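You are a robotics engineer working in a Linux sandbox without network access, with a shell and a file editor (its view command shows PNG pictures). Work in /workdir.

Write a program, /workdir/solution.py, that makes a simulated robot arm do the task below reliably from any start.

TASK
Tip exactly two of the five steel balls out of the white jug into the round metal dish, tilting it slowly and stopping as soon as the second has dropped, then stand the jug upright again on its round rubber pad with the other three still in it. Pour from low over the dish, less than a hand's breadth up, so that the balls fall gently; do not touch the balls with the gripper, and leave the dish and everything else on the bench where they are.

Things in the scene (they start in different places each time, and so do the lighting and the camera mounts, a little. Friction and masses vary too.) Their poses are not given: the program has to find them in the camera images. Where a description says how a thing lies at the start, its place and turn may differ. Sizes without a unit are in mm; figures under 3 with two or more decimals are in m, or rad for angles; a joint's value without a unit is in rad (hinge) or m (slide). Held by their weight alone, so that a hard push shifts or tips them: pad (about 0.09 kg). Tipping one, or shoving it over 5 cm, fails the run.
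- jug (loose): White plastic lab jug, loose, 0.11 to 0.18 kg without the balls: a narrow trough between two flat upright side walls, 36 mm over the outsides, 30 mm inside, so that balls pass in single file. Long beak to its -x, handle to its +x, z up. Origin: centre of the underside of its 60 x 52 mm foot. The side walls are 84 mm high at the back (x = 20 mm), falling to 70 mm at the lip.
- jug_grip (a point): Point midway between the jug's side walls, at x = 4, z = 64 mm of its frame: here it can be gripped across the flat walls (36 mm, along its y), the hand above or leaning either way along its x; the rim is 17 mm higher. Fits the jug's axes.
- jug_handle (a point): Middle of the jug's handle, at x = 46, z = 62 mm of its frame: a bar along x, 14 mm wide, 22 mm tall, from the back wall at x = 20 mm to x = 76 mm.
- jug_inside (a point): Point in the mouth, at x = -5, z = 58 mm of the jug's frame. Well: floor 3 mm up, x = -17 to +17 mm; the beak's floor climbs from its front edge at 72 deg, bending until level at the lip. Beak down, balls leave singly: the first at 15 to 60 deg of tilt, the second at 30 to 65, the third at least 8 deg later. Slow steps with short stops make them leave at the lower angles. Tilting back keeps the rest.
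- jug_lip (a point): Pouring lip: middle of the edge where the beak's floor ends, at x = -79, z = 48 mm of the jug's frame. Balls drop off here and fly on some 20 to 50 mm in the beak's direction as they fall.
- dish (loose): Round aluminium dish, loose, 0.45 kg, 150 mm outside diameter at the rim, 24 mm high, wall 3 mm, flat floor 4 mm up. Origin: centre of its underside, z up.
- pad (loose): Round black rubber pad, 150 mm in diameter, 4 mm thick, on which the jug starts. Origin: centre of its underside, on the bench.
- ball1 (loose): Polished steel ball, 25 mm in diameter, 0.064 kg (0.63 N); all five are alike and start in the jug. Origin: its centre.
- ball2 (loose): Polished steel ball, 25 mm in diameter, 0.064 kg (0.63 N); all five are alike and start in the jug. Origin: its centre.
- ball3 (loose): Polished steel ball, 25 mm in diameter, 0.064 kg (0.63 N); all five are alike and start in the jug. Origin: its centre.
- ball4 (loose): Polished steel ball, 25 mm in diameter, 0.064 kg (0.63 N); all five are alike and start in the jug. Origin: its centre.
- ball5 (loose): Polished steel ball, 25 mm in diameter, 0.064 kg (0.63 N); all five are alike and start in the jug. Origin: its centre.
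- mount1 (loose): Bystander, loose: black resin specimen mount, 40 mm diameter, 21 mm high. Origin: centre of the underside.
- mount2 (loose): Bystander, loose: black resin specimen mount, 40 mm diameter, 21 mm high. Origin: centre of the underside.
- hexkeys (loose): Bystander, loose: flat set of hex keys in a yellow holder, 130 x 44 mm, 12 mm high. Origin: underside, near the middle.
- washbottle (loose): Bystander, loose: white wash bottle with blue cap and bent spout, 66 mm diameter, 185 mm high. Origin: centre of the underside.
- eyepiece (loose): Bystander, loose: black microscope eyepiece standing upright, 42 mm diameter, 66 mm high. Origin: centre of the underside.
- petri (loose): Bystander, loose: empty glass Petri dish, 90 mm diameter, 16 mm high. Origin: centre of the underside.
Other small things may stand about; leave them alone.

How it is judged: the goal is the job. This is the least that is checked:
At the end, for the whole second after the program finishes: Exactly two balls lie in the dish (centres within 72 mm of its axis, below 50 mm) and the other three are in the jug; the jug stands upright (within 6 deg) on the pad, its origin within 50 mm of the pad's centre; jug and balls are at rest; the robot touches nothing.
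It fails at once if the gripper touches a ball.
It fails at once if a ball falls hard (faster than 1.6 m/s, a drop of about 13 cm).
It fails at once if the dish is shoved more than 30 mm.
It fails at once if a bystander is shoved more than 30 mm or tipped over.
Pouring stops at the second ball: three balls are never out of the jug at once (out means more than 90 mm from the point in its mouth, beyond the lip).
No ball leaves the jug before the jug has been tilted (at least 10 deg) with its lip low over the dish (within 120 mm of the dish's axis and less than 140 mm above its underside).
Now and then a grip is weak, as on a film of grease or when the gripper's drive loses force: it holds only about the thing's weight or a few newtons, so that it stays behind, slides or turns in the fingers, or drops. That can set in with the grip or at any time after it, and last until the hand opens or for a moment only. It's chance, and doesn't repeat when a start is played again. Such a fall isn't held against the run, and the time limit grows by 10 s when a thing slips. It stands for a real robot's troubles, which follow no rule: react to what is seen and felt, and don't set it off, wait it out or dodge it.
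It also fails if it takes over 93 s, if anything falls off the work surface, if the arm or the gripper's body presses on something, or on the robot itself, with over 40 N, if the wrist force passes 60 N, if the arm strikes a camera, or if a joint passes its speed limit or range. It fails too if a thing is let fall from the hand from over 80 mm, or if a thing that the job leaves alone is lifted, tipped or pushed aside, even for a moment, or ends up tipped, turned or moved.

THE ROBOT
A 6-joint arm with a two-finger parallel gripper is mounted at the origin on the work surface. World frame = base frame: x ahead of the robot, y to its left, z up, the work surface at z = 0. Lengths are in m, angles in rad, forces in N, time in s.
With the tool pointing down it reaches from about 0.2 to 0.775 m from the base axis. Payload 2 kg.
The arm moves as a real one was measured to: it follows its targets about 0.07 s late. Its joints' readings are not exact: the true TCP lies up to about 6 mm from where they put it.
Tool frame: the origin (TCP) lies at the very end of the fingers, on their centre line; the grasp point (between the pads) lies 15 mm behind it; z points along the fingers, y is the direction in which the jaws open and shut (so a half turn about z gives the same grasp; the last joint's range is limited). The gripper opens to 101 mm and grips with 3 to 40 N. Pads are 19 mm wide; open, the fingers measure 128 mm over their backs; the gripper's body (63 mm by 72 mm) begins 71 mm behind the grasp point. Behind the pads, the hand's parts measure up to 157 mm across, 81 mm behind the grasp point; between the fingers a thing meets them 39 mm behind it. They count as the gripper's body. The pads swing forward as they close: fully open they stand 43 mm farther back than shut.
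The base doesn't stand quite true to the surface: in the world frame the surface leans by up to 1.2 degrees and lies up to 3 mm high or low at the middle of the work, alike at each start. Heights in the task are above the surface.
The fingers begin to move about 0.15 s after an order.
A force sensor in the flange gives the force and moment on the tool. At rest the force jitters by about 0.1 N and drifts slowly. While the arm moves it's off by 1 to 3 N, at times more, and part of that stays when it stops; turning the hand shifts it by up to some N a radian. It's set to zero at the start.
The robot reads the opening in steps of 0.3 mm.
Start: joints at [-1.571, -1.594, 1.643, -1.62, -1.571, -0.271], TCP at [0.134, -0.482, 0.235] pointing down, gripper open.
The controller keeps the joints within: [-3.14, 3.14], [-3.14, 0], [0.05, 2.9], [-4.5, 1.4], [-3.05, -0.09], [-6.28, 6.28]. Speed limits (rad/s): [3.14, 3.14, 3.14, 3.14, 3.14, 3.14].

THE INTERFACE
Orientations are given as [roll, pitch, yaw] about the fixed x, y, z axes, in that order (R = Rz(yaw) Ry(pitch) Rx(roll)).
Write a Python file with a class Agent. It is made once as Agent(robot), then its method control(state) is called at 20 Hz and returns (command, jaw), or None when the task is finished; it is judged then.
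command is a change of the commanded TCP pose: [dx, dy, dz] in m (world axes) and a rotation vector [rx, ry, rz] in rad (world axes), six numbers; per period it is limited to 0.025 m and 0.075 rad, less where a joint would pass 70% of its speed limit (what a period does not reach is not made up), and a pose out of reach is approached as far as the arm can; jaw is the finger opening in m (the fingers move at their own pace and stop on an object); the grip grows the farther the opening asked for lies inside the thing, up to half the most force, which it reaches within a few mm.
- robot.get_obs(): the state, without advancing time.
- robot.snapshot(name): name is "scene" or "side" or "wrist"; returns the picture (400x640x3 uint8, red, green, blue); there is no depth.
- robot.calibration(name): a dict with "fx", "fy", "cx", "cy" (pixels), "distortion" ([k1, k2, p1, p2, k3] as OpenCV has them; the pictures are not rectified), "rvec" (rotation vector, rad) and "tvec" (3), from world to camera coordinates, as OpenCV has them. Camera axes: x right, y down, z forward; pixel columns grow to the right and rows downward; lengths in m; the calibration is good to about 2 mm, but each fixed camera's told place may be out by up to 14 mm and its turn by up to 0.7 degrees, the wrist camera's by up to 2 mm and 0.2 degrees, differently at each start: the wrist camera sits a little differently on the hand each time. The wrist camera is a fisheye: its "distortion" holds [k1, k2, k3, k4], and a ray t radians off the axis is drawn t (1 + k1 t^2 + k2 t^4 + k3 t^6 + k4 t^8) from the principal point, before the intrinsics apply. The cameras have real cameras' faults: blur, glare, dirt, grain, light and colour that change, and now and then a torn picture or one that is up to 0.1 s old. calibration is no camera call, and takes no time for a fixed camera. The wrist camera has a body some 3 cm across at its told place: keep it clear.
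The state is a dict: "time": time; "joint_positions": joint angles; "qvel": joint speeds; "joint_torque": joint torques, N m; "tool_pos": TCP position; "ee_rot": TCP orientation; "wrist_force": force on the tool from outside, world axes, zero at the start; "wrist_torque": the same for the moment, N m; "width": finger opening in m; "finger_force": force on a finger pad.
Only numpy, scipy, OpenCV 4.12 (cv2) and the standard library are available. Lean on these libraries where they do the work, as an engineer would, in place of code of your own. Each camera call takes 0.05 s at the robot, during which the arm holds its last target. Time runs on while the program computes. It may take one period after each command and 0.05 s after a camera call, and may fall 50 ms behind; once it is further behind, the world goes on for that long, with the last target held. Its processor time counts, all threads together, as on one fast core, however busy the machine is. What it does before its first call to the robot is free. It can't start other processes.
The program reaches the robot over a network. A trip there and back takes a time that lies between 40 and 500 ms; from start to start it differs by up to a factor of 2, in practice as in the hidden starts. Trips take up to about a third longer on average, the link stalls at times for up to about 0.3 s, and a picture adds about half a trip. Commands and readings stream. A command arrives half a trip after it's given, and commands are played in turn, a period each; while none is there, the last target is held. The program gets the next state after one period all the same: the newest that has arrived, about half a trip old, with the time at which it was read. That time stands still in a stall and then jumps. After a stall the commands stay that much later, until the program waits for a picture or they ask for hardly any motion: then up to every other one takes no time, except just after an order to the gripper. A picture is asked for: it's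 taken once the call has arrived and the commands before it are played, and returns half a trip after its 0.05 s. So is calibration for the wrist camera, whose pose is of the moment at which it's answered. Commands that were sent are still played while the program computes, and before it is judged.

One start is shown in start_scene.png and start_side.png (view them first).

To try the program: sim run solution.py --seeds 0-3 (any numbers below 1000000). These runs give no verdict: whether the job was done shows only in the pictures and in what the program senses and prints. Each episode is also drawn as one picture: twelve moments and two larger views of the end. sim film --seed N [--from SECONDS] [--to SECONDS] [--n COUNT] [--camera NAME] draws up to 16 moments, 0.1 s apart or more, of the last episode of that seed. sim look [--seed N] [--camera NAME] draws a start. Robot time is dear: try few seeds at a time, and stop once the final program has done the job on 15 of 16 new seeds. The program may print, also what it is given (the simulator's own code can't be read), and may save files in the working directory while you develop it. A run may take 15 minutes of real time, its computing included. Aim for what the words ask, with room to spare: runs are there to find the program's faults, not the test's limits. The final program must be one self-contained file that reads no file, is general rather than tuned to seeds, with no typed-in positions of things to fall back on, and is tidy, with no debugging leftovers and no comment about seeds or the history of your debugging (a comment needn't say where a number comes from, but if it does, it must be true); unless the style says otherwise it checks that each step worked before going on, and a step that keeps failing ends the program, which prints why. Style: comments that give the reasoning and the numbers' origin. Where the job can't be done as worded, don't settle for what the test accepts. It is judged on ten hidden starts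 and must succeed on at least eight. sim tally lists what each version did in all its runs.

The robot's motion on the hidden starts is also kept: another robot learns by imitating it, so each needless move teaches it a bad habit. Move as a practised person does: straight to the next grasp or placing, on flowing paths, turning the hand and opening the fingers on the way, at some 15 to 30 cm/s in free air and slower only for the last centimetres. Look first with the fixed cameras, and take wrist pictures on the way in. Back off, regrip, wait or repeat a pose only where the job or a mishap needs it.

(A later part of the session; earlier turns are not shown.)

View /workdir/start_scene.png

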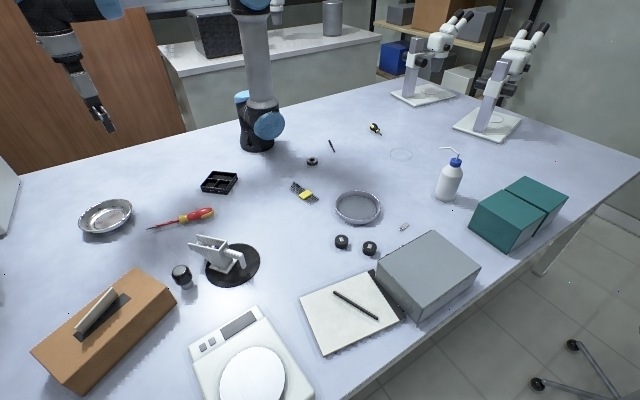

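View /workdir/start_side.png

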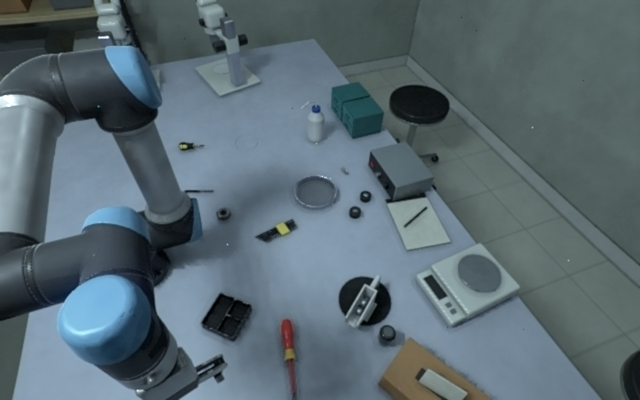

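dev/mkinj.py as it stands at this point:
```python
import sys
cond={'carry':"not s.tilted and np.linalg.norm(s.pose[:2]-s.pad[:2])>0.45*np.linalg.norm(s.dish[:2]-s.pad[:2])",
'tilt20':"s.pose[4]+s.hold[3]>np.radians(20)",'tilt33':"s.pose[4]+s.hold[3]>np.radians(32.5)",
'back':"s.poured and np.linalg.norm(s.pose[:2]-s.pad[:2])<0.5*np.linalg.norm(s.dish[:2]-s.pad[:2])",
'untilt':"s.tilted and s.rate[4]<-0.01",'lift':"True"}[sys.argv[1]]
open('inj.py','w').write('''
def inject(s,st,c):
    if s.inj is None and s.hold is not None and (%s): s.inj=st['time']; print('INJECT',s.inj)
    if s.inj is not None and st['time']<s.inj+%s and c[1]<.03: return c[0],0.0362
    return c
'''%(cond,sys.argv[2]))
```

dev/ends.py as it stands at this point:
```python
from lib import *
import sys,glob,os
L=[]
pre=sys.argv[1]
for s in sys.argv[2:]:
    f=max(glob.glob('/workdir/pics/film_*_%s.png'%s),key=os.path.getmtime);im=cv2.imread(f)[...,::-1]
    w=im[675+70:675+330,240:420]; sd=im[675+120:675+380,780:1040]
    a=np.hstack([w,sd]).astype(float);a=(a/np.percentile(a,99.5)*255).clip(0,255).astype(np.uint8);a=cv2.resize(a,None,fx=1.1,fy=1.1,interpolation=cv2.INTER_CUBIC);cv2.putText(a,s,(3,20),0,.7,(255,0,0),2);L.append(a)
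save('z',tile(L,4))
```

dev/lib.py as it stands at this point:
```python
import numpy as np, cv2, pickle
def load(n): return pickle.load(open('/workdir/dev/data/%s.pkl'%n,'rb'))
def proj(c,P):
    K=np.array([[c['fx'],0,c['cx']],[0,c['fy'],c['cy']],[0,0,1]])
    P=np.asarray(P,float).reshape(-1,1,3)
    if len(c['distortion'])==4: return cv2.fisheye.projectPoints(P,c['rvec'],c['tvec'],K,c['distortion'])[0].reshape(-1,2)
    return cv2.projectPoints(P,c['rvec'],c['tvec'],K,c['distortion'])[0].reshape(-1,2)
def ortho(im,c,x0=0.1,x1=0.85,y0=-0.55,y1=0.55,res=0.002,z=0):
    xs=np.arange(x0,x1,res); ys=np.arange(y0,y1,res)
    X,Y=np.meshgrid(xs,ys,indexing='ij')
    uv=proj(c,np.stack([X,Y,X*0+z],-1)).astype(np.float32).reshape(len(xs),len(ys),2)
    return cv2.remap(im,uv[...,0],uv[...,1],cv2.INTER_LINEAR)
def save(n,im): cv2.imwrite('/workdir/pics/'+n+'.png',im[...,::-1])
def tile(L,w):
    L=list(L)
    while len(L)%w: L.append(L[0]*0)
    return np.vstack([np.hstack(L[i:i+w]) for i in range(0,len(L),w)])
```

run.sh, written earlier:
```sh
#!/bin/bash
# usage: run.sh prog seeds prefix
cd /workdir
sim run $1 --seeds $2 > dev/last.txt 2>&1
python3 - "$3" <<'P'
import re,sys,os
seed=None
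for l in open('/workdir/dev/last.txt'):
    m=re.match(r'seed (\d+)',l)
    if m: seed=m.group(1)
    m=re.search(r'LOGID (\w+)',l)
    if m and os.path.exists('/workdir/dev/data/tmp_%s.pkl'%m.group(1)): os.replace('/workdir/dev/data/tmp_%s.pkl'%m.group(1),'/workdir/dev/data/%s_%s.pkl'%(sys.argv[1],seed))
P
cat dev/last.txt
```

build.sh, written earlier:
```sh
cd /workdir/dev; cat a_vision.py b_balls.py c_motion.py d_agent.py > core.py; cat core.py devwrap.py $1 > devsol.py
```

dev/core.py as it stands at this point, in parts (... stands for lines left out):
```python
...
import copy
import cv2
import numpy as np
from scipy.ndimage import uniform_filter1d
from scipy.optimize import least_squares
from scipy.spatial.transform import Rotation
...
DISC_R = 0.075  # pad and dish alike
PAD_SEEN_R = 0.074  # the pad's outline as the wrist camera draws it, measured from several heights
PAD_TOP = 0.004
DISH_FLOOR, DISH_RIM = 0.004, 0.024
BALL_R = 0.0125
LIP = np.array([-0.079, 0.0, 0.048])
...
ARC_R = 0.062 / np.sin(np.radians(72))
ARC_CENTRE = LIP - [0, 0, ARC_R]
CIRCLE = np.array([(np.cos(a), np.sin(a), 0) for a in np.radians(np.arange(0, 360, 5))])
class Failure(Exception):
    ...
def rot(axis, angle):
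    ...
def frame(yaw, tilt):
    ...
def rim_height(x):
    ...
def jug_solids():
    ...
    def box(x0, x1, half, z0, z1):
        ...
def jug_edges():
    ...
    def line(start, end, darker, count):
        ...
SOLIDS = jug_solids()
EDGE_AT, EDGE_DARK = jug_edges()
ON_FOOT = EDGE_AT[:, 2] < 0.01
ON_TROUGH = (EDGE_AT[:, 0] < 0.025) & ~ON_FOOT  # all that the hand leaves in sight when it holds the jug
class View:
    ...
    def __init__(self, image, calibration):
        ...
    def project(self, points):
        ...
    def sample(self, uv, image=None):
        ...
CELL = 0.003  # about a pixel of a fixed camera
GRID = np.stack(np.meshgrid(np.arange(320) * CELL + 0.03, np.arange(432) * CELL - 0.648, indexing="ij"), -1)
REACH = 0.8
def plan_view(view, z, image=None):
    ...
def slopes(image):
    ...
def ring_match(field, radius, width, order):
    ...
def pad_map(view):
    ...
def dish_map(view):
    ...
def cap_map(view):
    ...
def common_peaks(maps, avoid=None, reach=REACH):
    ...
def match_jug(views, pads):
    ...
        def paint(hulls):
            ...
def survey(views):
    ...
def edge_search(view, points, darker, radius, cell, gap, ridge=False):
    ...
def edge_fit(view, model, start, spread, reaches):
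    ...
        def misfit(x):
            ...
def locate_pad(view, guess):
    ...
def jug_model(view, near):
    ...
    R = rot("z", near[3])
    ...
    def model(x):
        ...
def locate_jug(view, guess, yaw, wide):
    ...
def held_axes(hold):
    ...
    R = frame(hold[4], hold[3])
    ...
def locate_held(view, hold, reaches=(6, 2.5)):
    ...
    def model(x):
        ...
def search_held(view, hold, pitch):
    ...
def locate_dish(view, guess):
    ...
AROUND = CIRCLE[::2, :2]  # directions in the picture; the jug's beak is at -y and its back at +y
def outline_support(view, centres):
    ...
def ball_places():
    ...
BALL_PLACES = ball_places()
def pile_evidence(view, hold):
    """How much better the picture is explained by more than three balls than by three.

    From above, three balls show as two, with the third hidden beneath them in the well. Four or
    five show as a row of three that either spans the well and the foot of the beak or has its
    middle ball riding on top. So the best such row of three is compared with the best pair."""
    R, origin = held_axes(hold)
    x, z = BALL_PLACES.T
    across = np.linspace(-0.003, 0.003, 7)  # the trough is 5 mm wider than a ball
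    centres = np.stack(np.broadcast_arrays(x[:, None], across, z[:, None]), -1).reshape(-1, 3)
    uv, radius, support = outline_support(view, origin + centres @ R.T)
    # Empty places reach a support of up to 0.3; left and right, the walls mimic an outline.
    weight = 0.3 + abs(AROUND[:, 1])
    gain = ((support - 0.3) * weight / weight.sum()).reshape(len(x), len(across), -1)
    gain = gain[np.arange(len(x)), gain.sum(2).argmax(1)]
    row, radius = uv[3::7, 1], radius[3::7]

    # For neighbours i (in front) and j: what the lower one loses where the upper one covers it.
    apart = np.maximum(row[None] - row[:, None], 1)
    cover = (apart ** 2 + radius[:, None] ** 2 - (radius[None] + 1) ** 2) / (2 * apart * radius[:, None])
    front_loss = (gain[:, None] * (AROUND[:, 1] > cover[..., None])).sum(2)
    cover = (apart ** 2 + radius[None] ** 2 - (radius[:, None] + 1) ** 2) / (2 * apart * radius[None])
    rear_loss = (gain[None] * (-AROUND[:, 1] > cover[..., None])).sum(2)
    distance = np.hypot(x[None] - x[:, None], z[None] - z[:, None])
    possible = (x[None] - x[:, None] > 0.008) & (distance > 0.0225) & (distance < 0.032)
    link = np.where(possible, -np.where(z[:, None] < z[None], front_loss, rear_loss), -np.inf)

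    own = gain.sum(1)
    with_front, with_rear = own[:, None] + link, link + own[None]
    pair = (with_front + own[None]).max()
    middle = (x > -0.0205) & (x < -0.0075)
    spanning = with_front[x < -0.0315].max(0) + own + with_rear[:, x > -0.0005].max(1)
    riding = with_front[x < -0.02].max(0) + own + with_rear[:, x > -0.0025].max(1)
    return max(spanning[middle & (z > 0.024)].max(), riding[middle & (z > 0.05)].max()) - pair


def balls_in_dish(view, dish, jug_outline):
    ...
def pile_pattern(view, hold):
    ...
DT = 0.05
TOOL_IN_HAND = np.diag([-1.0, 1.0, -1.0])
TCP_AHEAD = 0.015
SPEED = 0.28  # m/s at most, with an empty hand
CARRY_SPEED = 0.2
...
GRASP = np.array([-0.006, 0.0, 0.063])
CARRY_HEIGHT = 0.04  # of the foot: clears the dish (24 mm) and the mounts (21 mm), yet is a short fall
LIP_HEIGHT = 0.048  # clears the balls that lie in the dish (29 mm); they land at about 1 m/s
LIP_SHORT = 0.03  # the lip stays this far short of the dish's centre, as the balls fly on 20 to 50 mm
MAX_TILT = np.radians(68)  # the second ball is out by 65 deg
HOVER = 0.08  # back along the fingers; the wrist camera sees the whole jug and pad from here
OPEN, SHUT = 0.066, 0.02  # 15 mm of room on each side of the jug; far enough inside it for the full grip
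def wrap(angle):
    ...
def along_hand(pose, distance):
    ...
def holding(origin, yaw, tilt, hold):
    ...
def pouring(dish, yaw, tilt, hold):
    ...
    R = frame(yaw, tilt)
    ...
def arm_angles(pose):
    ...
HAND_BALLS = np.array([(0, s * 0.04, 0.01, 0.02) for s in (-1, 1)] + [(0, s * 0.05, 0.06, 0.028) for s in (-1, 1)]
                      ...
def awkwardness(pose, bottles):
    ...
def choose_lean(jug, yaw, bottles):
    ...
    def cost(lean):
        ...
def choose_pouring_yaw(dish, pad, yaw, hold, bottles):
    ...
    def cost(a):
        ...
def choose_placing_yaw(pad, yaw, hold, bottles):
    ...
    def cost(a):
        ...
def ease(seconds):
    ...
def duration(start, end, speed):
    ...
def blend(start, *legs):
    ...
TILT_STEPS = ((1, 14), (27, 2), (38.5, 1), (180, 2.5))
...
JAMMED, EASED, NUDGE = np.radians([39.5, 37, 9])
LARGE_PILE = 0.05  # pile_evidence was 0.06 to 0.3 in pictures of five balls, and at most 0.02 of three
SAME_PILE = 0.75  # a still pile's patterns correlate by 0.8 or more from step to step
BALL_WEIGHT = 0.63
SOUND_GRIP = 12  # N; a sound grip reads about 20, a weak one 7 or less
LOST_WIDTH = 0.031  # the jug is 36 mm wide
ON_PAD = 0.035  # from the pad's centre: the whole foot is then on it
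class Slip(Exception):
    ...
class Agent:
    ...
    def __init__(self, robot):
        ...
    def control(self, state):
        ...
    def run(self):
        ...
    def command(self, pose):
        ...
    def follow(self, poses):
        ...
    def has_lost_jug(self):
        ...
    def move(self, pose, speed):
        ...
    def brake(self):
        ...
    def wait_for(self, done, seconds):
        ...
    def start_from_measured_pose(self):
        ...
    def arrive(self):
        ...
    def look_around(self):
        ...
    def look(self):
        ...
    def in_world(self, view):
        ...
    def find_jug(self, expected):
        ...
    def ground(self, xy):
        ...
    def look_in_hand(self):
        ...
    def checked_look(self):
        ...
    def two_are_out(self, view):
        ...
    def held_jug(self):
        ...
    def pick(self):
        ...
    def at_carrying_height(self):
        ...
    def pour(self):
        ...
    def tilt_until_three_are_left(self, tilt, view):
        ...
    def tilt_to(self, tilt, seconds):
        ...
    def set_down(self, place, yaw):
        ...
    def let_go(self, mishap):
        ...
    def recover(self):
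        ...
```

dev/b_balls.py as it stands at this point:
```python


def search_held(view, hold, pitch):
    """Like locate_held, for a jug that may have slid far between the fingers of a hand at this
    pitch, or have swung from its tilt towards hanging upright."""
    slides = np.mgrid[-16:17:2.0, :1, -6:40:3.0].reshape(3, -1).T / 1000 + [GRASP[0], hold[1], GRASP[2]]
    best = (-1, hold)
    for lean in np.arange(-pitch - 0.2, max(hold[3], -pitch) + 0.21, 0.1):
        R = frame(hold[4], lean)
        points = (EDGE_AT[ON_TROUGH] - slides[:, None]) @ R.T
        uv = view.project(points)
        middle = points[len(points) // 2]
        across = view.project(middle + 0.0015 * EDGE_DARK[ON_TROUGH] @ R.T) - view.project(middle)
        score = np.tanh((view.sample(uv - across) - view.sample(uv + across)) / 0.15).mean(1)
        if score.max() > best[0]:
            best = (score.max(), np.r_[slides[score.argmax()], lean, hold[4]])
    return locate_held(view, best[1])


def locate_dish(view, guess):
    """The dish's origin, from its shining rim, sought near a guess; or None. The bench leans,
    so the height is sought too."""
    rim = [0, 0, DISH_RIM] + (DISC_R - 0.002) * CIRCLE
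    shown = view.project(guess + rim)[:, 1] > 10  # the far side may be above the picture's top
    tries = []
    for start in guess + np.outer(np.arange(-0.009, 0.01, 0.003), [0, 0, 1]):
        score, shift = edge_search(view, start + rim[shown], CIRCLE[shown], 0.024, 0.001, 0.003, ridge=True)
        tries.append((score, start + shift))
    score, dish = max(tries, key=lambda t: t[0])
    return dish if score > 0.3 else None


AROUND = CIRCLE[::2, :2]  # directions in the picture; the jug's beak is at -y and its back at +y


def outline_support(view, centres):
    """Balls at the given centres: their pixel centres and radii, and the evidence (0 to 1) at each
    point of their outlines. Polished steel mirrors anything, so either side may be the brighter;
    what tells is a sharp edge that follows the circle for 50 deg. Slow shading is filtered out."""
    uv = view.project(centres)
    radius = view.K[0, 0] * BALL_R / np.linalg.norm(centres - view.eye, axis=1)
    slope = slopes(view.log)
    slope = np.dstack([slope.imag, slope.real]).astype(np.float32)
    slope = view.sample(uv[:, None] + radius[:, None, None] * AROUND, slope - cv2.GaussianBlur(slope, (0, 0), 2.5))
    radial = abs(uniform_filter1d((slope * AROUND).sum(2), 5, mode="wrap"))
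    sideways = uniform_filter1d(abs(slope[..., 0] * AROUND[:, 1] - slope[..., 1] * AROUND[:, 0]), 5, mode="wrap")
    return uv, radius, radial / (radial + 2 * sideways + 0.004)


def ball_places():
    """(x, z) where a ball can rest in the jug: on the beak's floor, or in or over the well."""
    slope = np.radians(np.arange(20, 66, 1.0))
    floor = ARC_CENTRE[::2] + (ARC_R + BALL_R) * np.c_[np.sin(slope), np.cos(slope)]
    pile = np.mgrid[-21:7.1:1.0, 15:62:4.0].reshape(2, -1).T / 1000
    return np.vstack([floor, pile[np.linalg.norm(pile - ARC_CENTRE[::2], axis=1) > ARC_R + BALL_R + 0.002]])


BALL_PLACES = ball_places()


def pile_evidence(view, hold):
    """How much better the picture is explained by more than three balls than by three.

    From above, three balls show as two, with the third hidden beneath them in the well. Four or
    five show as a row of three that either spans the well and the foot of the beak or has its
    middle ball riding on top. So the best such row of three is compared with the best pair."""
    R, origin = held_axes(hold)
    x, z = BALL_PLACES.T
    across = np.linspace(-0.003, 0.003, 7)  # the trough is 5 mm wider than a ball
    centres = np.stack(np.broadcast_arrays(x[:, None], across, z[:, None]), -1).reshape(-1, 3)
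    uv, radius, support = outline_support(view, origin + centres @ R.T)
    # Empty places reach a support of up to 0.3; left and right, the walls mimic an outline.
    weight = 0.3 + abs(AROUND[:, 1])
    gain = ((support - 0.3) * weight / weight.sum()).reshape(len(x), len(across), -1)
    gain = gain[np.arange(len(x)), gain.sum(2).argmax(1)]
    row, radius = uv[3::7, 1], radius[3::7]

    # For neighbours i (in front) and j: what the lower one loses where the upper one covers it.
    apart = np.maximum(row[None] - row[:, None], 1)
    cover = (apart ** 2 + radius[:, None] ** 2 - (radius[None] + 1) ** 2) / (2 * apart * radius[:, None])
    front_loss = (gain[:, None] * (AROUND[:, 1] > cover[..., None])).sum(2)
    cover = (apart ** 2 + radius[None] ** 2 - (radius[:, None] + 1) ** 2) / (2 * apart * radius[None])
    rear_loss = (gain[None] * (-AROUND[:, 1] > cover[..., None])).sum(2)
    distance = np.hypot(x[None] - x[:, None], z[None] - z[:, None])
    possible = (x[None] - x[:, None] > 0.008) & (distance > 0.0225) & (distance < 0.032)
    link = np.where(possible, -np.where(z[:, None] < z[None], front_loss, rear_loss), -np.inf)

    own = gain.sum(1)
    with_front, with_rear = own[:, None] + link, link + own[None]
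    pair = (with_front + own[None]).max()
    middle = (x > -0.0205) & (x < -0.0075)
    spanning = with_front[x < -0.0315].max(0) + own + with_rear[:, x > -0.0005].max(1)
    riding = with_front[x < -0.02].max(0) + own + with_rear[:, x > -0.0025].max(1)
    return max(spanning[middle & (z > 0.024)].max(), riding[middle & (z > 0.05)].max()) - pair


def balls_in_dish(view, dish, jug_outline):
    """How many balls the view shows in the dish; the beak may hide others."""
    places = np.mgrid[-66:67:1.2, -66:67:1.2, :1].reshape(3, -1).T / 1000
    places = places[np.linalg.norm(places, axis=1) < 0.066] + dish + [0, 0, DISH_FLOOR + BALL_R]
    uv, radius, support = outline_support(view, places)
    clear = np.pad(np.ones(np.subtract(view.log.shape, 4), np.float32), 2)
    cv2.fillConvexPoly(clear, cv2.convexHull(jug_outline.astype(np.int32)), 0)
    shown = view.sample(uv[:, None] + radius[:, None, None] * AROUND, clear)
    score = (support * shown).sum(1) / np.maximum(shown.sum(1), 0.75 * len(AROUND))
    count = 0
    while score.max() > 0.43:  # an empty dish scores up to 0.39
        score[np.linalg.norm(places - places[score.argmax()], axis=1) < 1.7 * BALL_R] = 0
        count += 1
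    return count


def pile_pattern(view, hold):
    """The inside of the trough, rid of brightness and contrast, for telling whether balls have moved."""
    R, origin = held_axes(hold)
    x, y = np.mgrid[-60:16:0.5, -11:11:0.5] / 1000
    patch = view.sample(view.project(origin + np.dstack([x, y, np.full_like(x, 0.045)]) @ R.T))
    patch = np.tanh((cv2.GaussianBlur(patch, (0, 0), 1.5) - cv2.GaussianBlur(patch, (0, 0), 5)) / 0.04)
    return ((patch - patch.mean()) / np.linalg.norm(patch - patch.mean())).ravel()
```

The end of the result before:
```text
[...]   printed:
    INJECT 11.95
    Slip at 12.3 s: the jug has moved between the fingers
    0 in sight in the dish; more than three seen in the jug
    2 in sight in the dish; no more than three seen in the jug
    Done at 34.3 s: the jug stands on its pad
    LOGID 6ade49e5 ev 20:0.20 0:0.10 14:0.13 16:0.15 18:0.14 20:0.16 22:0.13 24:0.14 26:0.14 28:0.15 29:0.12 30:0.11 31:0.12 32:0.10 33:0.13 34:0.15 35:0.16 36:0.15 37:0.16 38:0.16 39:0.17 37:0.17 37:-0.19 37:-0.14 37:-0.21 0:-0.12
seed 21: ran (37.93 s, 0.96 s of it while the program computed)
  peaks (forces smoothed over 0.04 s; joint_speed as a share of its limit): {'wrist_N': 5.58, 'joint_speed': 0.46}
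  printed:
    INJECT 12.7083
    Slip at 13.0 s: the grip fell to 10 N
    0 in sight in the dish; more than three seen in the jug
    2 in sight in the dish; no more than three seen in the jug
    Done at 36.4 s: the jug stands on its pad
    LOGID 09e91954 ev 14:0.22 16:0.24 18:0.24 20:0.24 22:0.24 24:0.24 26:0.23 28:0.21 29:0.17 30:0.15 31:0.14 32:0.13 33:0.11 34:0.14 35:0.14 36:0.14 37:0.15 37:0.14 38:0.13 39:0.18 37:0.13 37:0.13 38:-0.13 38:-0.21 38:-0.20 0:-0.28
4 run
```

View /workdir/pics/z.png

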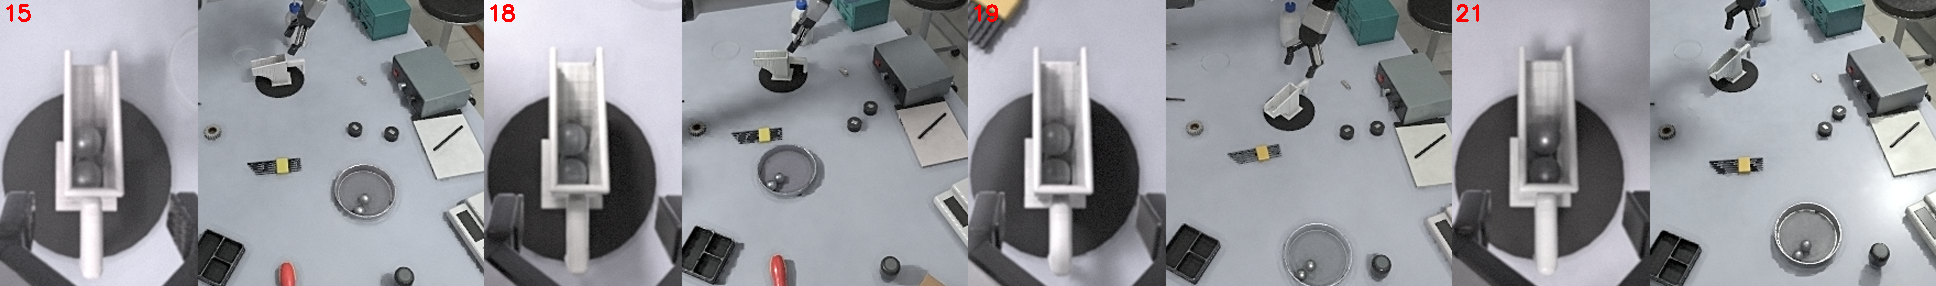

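```bash
cd /workdir/dev; for m in "carry 22 0.04" "tilt20 23 0.04" "untilt 24 0.5" "back 26 0.04"; do set -- $m; python3 mkinj.py $1 $3; bash build.sh inj.py; ./run.sh dev/devsol.py $2 inj3 | grep -v "^1 run\|drawn"; done; bash build.sh; ./run.sh dev/devsol.py 29,30,31,34 f3 | grep -v "drawn";  python3 ends.py x 22 23 24 26 29 30 31 34
```

View /workdir/pics/z.png

```text
seed 22: ran (33.47 s, 0.97 s of it while the program computed)
  peaks (forces smoothed over 0.04 s; joint_speed as a share of its limit): {'wrist_N': 6.73, 'joint_speed': 0.6}
  printed:
    INJECT 7.7
    Slip at 7.9 s: the grip fell to 9 N
    2 in sight in the dish; no more than three seen in the jug
    Done at 32.0 s: the jug stands on its pad
    LOGID 842ebf12 ev 14:0.17 16:0.17 18:0.23 20:0.22 22:0.21 24:0.21 26:0.22 28:0.21 29:0.23 30:0.24 31:0.23 32:0.22 33:0.23 34:0.22 35:0.16 36:0.17 37:0.18 38:0.12 38:0.15 38:0.08 38:0.08 0:-0.16
seed 23: ran (37.35 s, 0.91 s of it while the program computed)
  peaks (forces smoothed over 0.04 s; joint_speed as a share of its limit): {'wrist_N': 8.49, 'joint_speed': 0.58}
  printed:
    INJECT 10.8333
    Slip at 11.2 s: the jug has moved between the fingers
    0 in sight in the dish; more than three seen in the jug
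    2 in sight in the dish; no more than three seen in the jug
    Done at 35.9 s: the jug stands on its pad
    LOGID 49c401e4 ev 20:0.23 0:0.23 14:0.26 16:0.24 18:0.25 20:0.24 22:0.26 24:0.25 26:0.26 28:0.26 29:0.26 30:0.29 31:0.29 32:0.30 33:0.29 34:0.28 35:0.29 36:0.29 37:0.29 38:0.30 38:0.18 38:0.28 38:-0.16 38:0.05 38:0.06 0:-0.14
seed 24: ran (30.84 s, 0.85 s of it while the program computed)
  peaks (forces smoothed over 0.04 s; joint_speed as a share of its limit): {'wrist_N': 9.76, 'joint_speed': 0.55}
  printed:
    INJECT 17.8
    Slip at 18.1 s: the fingers have lost the jug
    2 in sight in the dish; no more than three seen in the jug
    Done at 29.3 s: the jug stands on its pad
    LOGID ca741a2e ev 14:0.14 16:0.14 18:0.17 20:0.16 22:0.14 24:0.16 26:0.16 28:0.17 29:0.17 30:0.17 31:0.17 32:0.16 33:0.16 34:0.17 35:0.17 36:0.18 37:0.20 38:0.23 38:-0.08 38:0.06 38:0.06 39:0.07 37:-0.06 0:-0.17
seed 26: ran (28.56 s, 0.82 s of it while the program computed)
  peaks (forces smoothed over 0.04 s; joint_speed as a share of its limit): {'wrist_N': 7.61, 'joint_speed': 0.56}
  printed:
    2 in sight in the dish; no more than three seen in the jug
    INJECT 18.9917
    Slip at 19.2 s: the fingers have lost the jug
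    Done at 27.1 s: the jug stands on its pad
    LOGID f9f1540b ev 14:0.10 16:0.13 18:0.11 20:0.14 22:0.17 24:0.15 26:0.14 28:0.15 29:0.16 30:0.17 31:0.16 32:0.17 33:0.14 34:0.15 35:0.10 36:0.18 37:-0.08 37:-0.01 37:-0.17 0:-0.24
seed 29: ran (23.47 s, 0.88 s of it while the program computed)
  peaks (forces smoothed over 0.04 s; joint_speed as a share of its limit): {'wrist_N': 7.75, 'joint_speed': 0.47}
  printed:
    2 in sight in the dish; no more than three seen in the jug
    Done at 22.0 s: the jug stands on its pad
    LOGID 6d123e1c ev 14:0.17 16:0.14 18:0.16 20:0.18 22:0.16 24:0.17 26:0.18 28:0.20 29:0.20 30:0.17 31:0.19 32:0.20 33:0.20 34:0.09 34:0.14 35:0.12 36:0.15 36:0.11 36:0.07 36:0.01 36:-0.03 36:-0.02 0:-0.17
seed 30: ran (23.48 s, 0.97 s of it while the program computed)
  peaks (forces smoothed over 0.04 s; joint_speed as a share of its limit): {'wrist_N': 9.8, 'joint_speed': 0.52}
  printed:
    2 in sight in the dish; no more than three seen in the jug
    Done at 21.9 s: the jug stands on its pad
    LOGID 9b3239e4 ev 14:0.13 16:0.11 18:0.13 20:0.14 22:0.22 24:0.18 26:0.18 28:0.18 29:0.19 30:0.18 31:0.18 32:0.17 33:0.16 34:0.18 35:0.15 36:0.02 36:-0.20 36:-0.07 36:-0.11 0:-0.04
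seed 31: ran (23.77 s, 0.96 s of it while the program computed)
  peaks (forces smoothed over 0.04 s; joint_speed as a share of its limit): {'wrist_N': 7.67, 'joint_speed': 0.42}
  printed:
    2 in sight in the dish; no more than three seen in the jug
    Done at 22.3 s: the jug stands on its pad
    LOGID 100ecbdf ev 14:0.18 14:0.19 16:0.20 18:0.20 20:0.19 22:0.19 24:0.18 26:0.23 28:0.23 29:0.23 30:0.23 31:0.23 32:0.24 33:0.24 34:0.25 35:0.25 36:0.24 36:0.11 36:-0.10 36:-0.07 36:-0.07 0:-0.17
seed 34: ran (23.04 s, 0.92 s of it while the program computed)
  peaks (forces smoothed over 0.04 s; joint_speed as a share of its limit): {'wrist_N': 6.49, 'joint_speed': 0.5}
  printed:
    2 in sight in the dish; no more than three seen in the jug
    Done at 21.5 s: the jug stands on its pad
    LOGID 1c98c70d ev 14:0.27 14:0.27 16:0.27 18:0.27 20:0.28 22:0.28 24:0.28 26:0.29 28:0.27 29:0.29 30:0.29 31:0.29 32:0.23 33:0.23 34:0.23 35:0.23 36:0.24 37:0.30 37:0.06 37:-0.21 37:-0.25 0:-0.11
4 run
```

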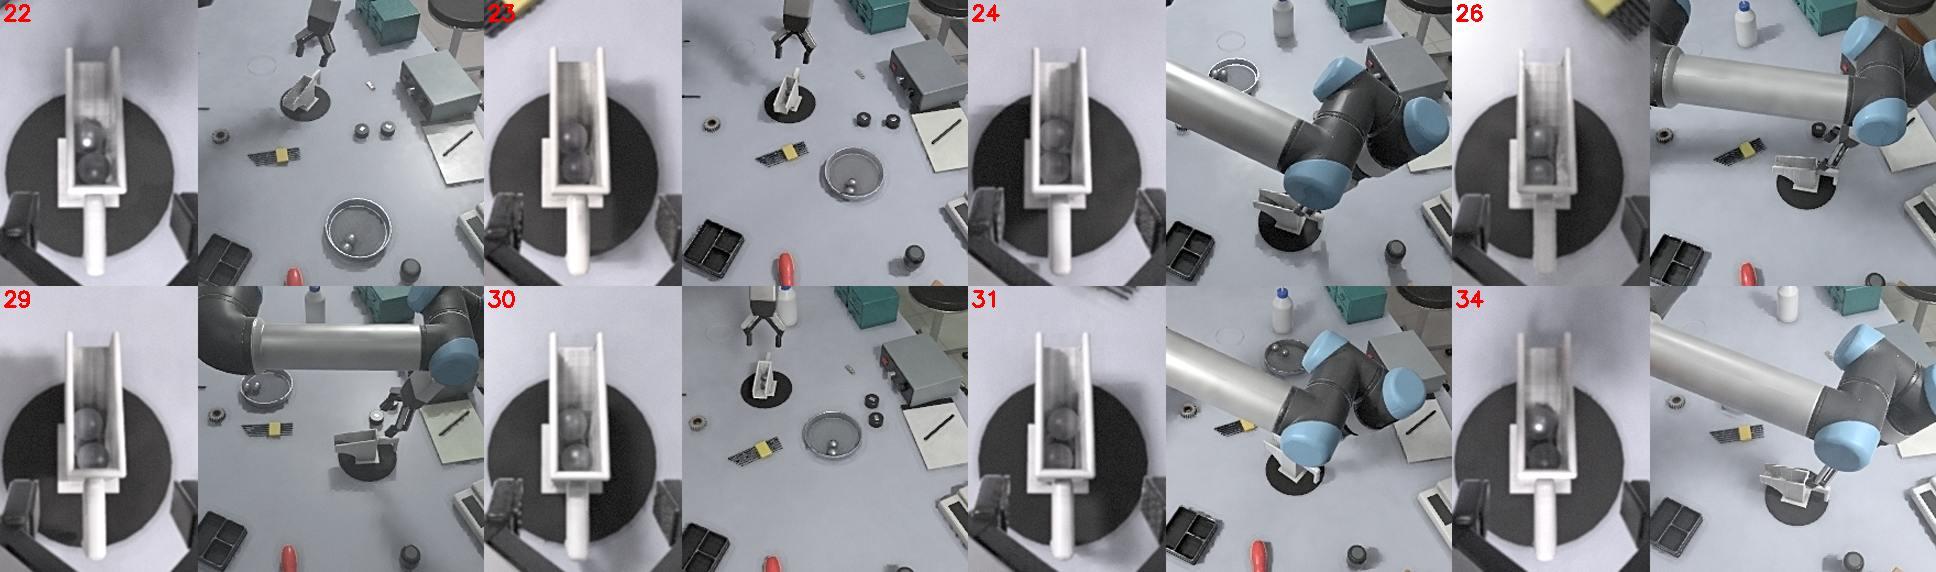

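```bash
cd /workdir/dev; cat > t16.py <<'E'
from lib import *
import re,sys
src=open('core.py').read()
src=src.replace("    return max(spanning[middle","    global DBG; DBG=locals()\n    return max(spanning[middle")
G={};exec(src,G);globals().update(G)
cal=load('handcal');L=[]
for a in sys.argv[1:]:
    n,k=a.split(':');P=[p for p in load(n)['pics'] if p[0]=='wrist' and p[6]['hold'] is not None and p[1]>25];p=P[int(k)]
    v=View(p[2],cal);h=p[6]['seen'];e=pile_evidence(v,h);D=G['DBG'];x,z=D['x'],D['z']
    sp=np.where(D['middle']&(z>.024),D['spanning'],-9);ri=np.where(D['middle']&(z>.05),D['riding'],-9)
    isr=ri.max()>sp.max();m=(ri if isr else sp).argmax()
    f=np.where(x<(-.02 if isr else -.0315),D['with_front'][:,m],-9).argmax();r=np.where(x>(-.0025 if isr else -.0005),D['with_rear'][m],-9).argmax()
    i,j=np.unravel_index((D['with_front']+D['own'][None]).argmax(),D['link'].shape)
    im=v.image[110:330,300:430].astype(float);im=(im/np.percentile(im,99)*240).clip(0,255).astype(np.uint8);im=cv2.resize(im,None,fx=2.4,fy=2.4,interpolation=cv2.INTER_CUBIC);b=im.copy()
    for ks,col in (((f,m,r),(255,0,0)),((i,j),(0,255,0))):
        for k in ks: cv2.circle(b,tuple(((D['uv'][7*k+3]-[300,110]+.5)*2.4).astype(int)),int(D['radius'][k]*2.4),col,1)
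    print(a,round(e,2),'riding' if isr else 'span',(BALL_PLACES[[f,m,r]]*1e3).round().tolist(),D['own'][[f,m,r]].round(2),'pair',(BALL_PLACES[[i,j]]*1e3).round().tolist(),D['own'][[i,j]].round(2),(h*[1e3,1e3,1e3,57,57]).round(1))
    L.append(np.vstack([im,b]))
save('z',tile(L,6))
E
python3 t16.py inj3_22:-1 inj3_23:-1 inj3_24:-2 f3_29:-1 inj_14:-1 f3_30:-1
```

View /workdir/pics/z.png

```text
inj3_22:-1 0.09 span [[-33.0, 46.0], [-9.0, 39.0], [5.0, 15.0]] [0.24 0.29 0.07] pair [[-33.0, 46.0], [-8.0, 27.0]] [0.24 0.27] [-7.  -1.1 62.3 27.4  0.2]
inj3_23:-1 0.06 span [[-32.0, 45.0], [-9.0, 35.0], [3.0, 15.0]] [0.32 0.28 0.04] pair [[-32.0, 45.0], [-8.0, 31.0]] [0.32 0.28] [-2.7 -1.2 63.5 34.6  0.1]
inj3_24:-2 0.06 span [[-32.0, 45.0], [-8.0, 39.0], [4.0, 15.0]] [0.33 0.31 0.08] pair [[-32.0, 45.0], [-7.0, 47.0]] [0.33 0.3 ] [-3.1  0.5 62.3 32.8 -0.3]
f3_29:-1 -0.02 riding [[-31.0, 44.0], [-9.0, 59.0], [7.0, 43.0]] [0.2  0.14 0.03] pair [[-31.0, 44.0], [-8.0, 35.0]] [0.2  0.25] [-7.2 -1.1 58.1 30.2  0.3]
inj_14:-1 -0.01 span [[-40.0, 50.0], [-17.0, 30.0], [5.0, 43.0]] [-0.01  0.19  0.3 ] pair [[-17.0, 30.0], [5.0, 43.0]] [0.19 0.3 ] [-4.4 -0.8 59.4 33.   0. ]
f3_30:-1 -0.11 riding [[-27.0, 41.0], [-13.0, 59.0], [-2.0, 31.0]] [ 0.17 -0.05  0.17] pair [[-27.0, 41.0], [-2.0, 35.0]] [0.17 0.24] [-5.9 -0.6 62.3 29.2  0. ]
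```

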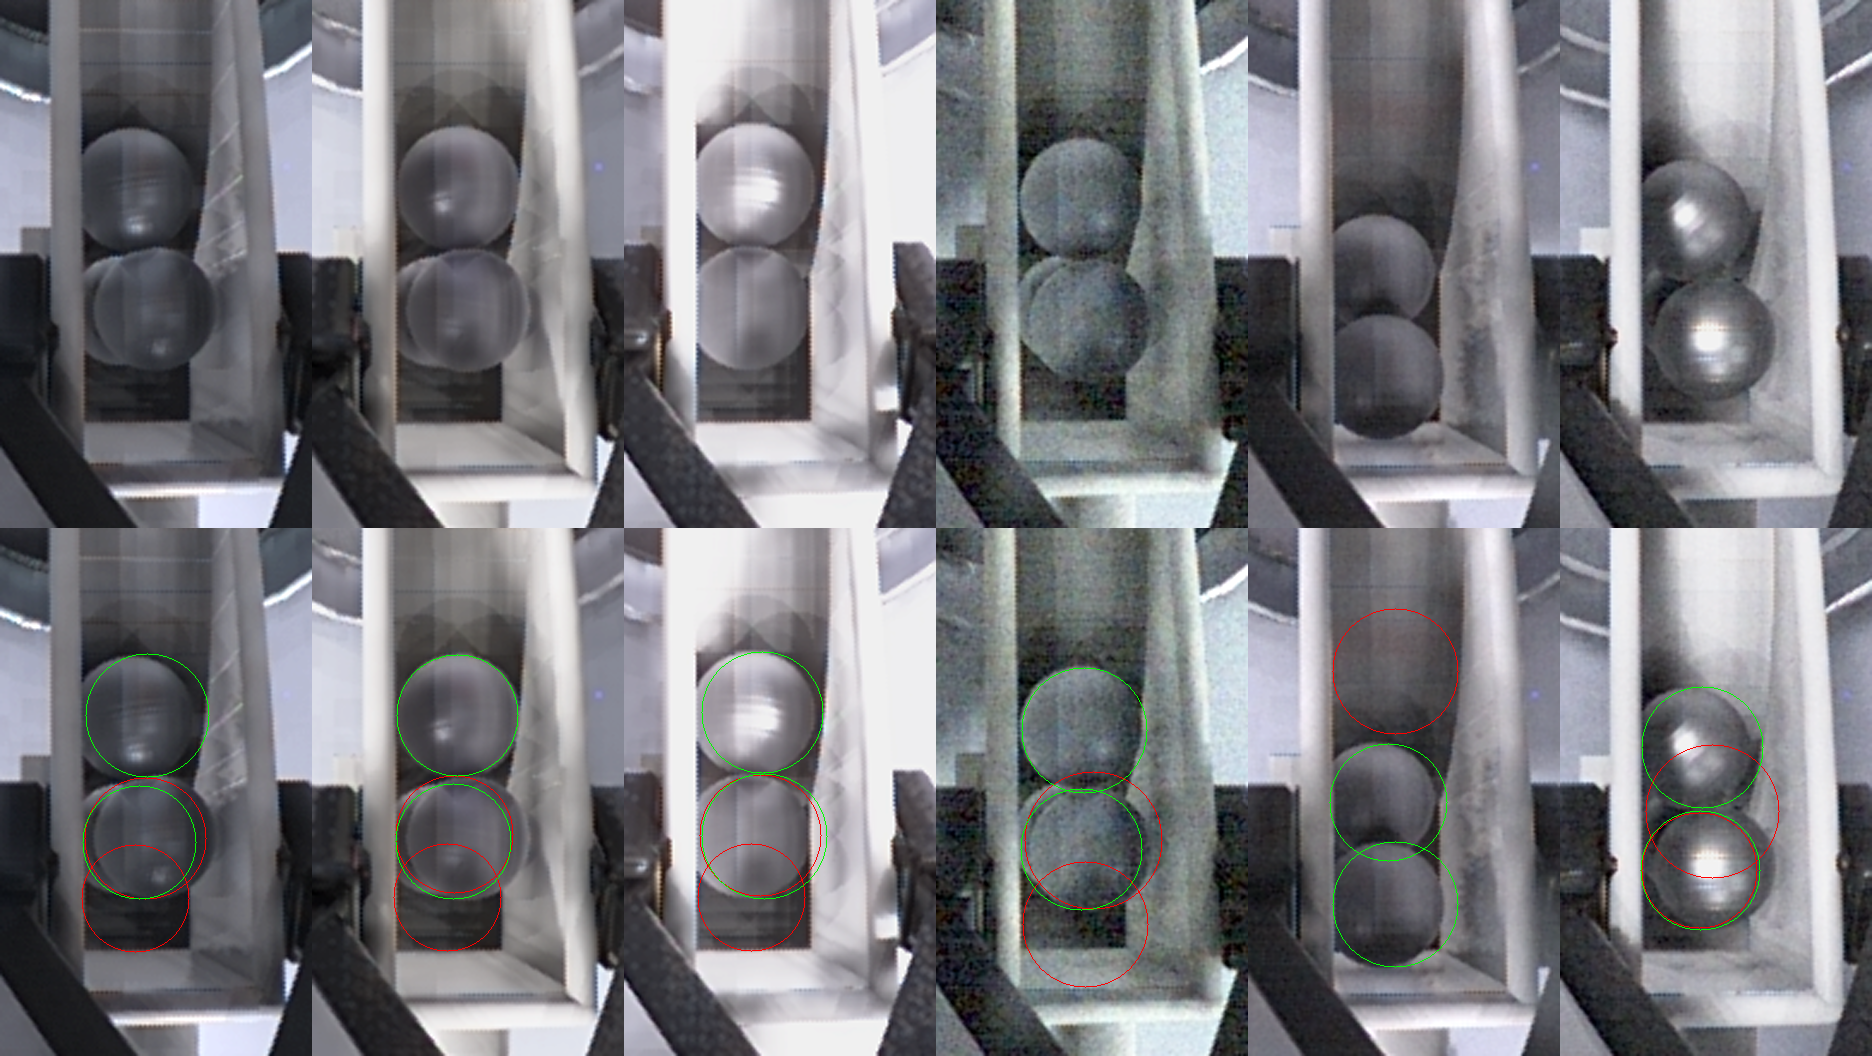

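```bash
cd /workdir/dev; python3 - <<'E'
s=open('b_balls.py').read()
a=s.index('    middle = (x');b=s.index('def balls_in_dish')
s=s[:a]+'''    middle = (x > -0.0205) & (x < -0.0075)
    raised = z > 0.025  # the rear one lies on the hidden ball; this also rules out the well's square floor
    spanning = with_front[x < -0.0315].max(0) + own + with_rear[:, raised & (x > -0.0005)].max(1)
    riding = with_front[x < -0.02].max(0) + own + with_rear[:, raised & (x > -0.0025)].max(1)
    return max(spanning[middle & raised].max(), riding[middle & (z > 0.05)].max()) - pair


'''+s[b:]
open('b_balls.py','w').write(s)
E
bash build.sh; cat > t17.py <<'E'
from lib import *
from core import *
import glob,os
from multiprocessing import Pool
cal=load('handcal')
def f(fn):
    n=os.path.basename(fn)[:-4];P=[p for p in load(n)['pics'] if p[0]=='wrist' and p[6]['hold'] is not None]
    if 'seen' not in P[0][6]: return
    E=np.array([pile_evidence(View(p[2],cal),p[6]['seen']) for p in P]);T=np.array([p[1] for p in P])
    k=np.where(T>33)[0]
    if not len(k): return
    k=k[-1];full=[e for i,e in enumerate(E[:k]) if 22<T[i]<=33]
    return n,'full %.2f..%.2f'%(min(full),max(full)),'upright5 %.2f'%E[1],'tilted3',E[k-1:k+1].round(2),'upright3',E[k+1:].round(2)
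for r in Pool(4).map(f,sorted(sum([glob.glob('data/%s_*.pkl'%p) for p in ('shake','inj','inj2','inj3','f3','n1')],[]))):
    if r: print(*r)
E
python3 t17.py
```

```text
f3_29 full 0.17..0.21 upright5 0.18 tilted3 [-0.03 -0.02] upright3 [-0.13]
f3_30 full 0.16..0.19 upright5 0.07 tilted3 [-0.07 -0.11] upright3 [-0.04]
f3_31 full 0.18..0.24 upright5 0.17 tilted3 [-0.07 -0.07] upright3 [-0.17]
f3_34 full 0.22..0.29 upright5 0.18 tilted3 [-0.21 -0.25] upright3 [-0.1]
inj2_15 full 0.12..0.13 upright5 0.21 tilted3 [-0.18 -0.18] upright3 [-0.2]
inj2_18 full 0.21..0.23 upright5 0.08 tilted3 [-0.22 -0.21] upright3 [-0.17]
inj2_19 full 0.10..0.15 upright5 0.14 tilted3 [-0.14 -0.16] upright3 [-0.12]
inj2_21 full 0.11..0.24 upright5 0.18 tilted3 [-0.2 -0.2] upright3 [-0.28]
inj3_22 full 0.20..0.24 upright5 -0.00 tilted3 [0.01 0.01] upright3 [-0.16]
inj3_23 full 0.25..0.29 upright5 0.12 tilted3 [ 0.06 -0.11] upright3 [-0.12]
inj3_24 full 0.15..0.17 upright5 0.09 tilted3 [-0.04 -0.04] upright3 [-0.18 -0.17]
inj3_26 full 0.14..0.18 upright5 0.08 tilted3 [-0.02 -0.17] upright3 [-0.24 -0.15 -0.14]
inj_14 full 0.12..0.16 upright5 0.18 tilted3 [ 0.01 -0.01] upright3 [-0.07]
inj_15 full 0.12..0.14 upright5 0.21 tilted3 [-0.14 -0.16] upright3 [-0.06]
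shake_25 full 0.19..0.22 upright5 0.19 tilted3 [-0.07 -0.07] upright3 [-0.1]
shake_32 full 0.17..0.20 upright5 0.18 tilted3 [-0.16 -0.16] upright3 [-0.23]
shake_38 full 0.18..0.22 upright5 0.14 tilted3 [-0.29 -0.31] upright3 [-0.15]
```

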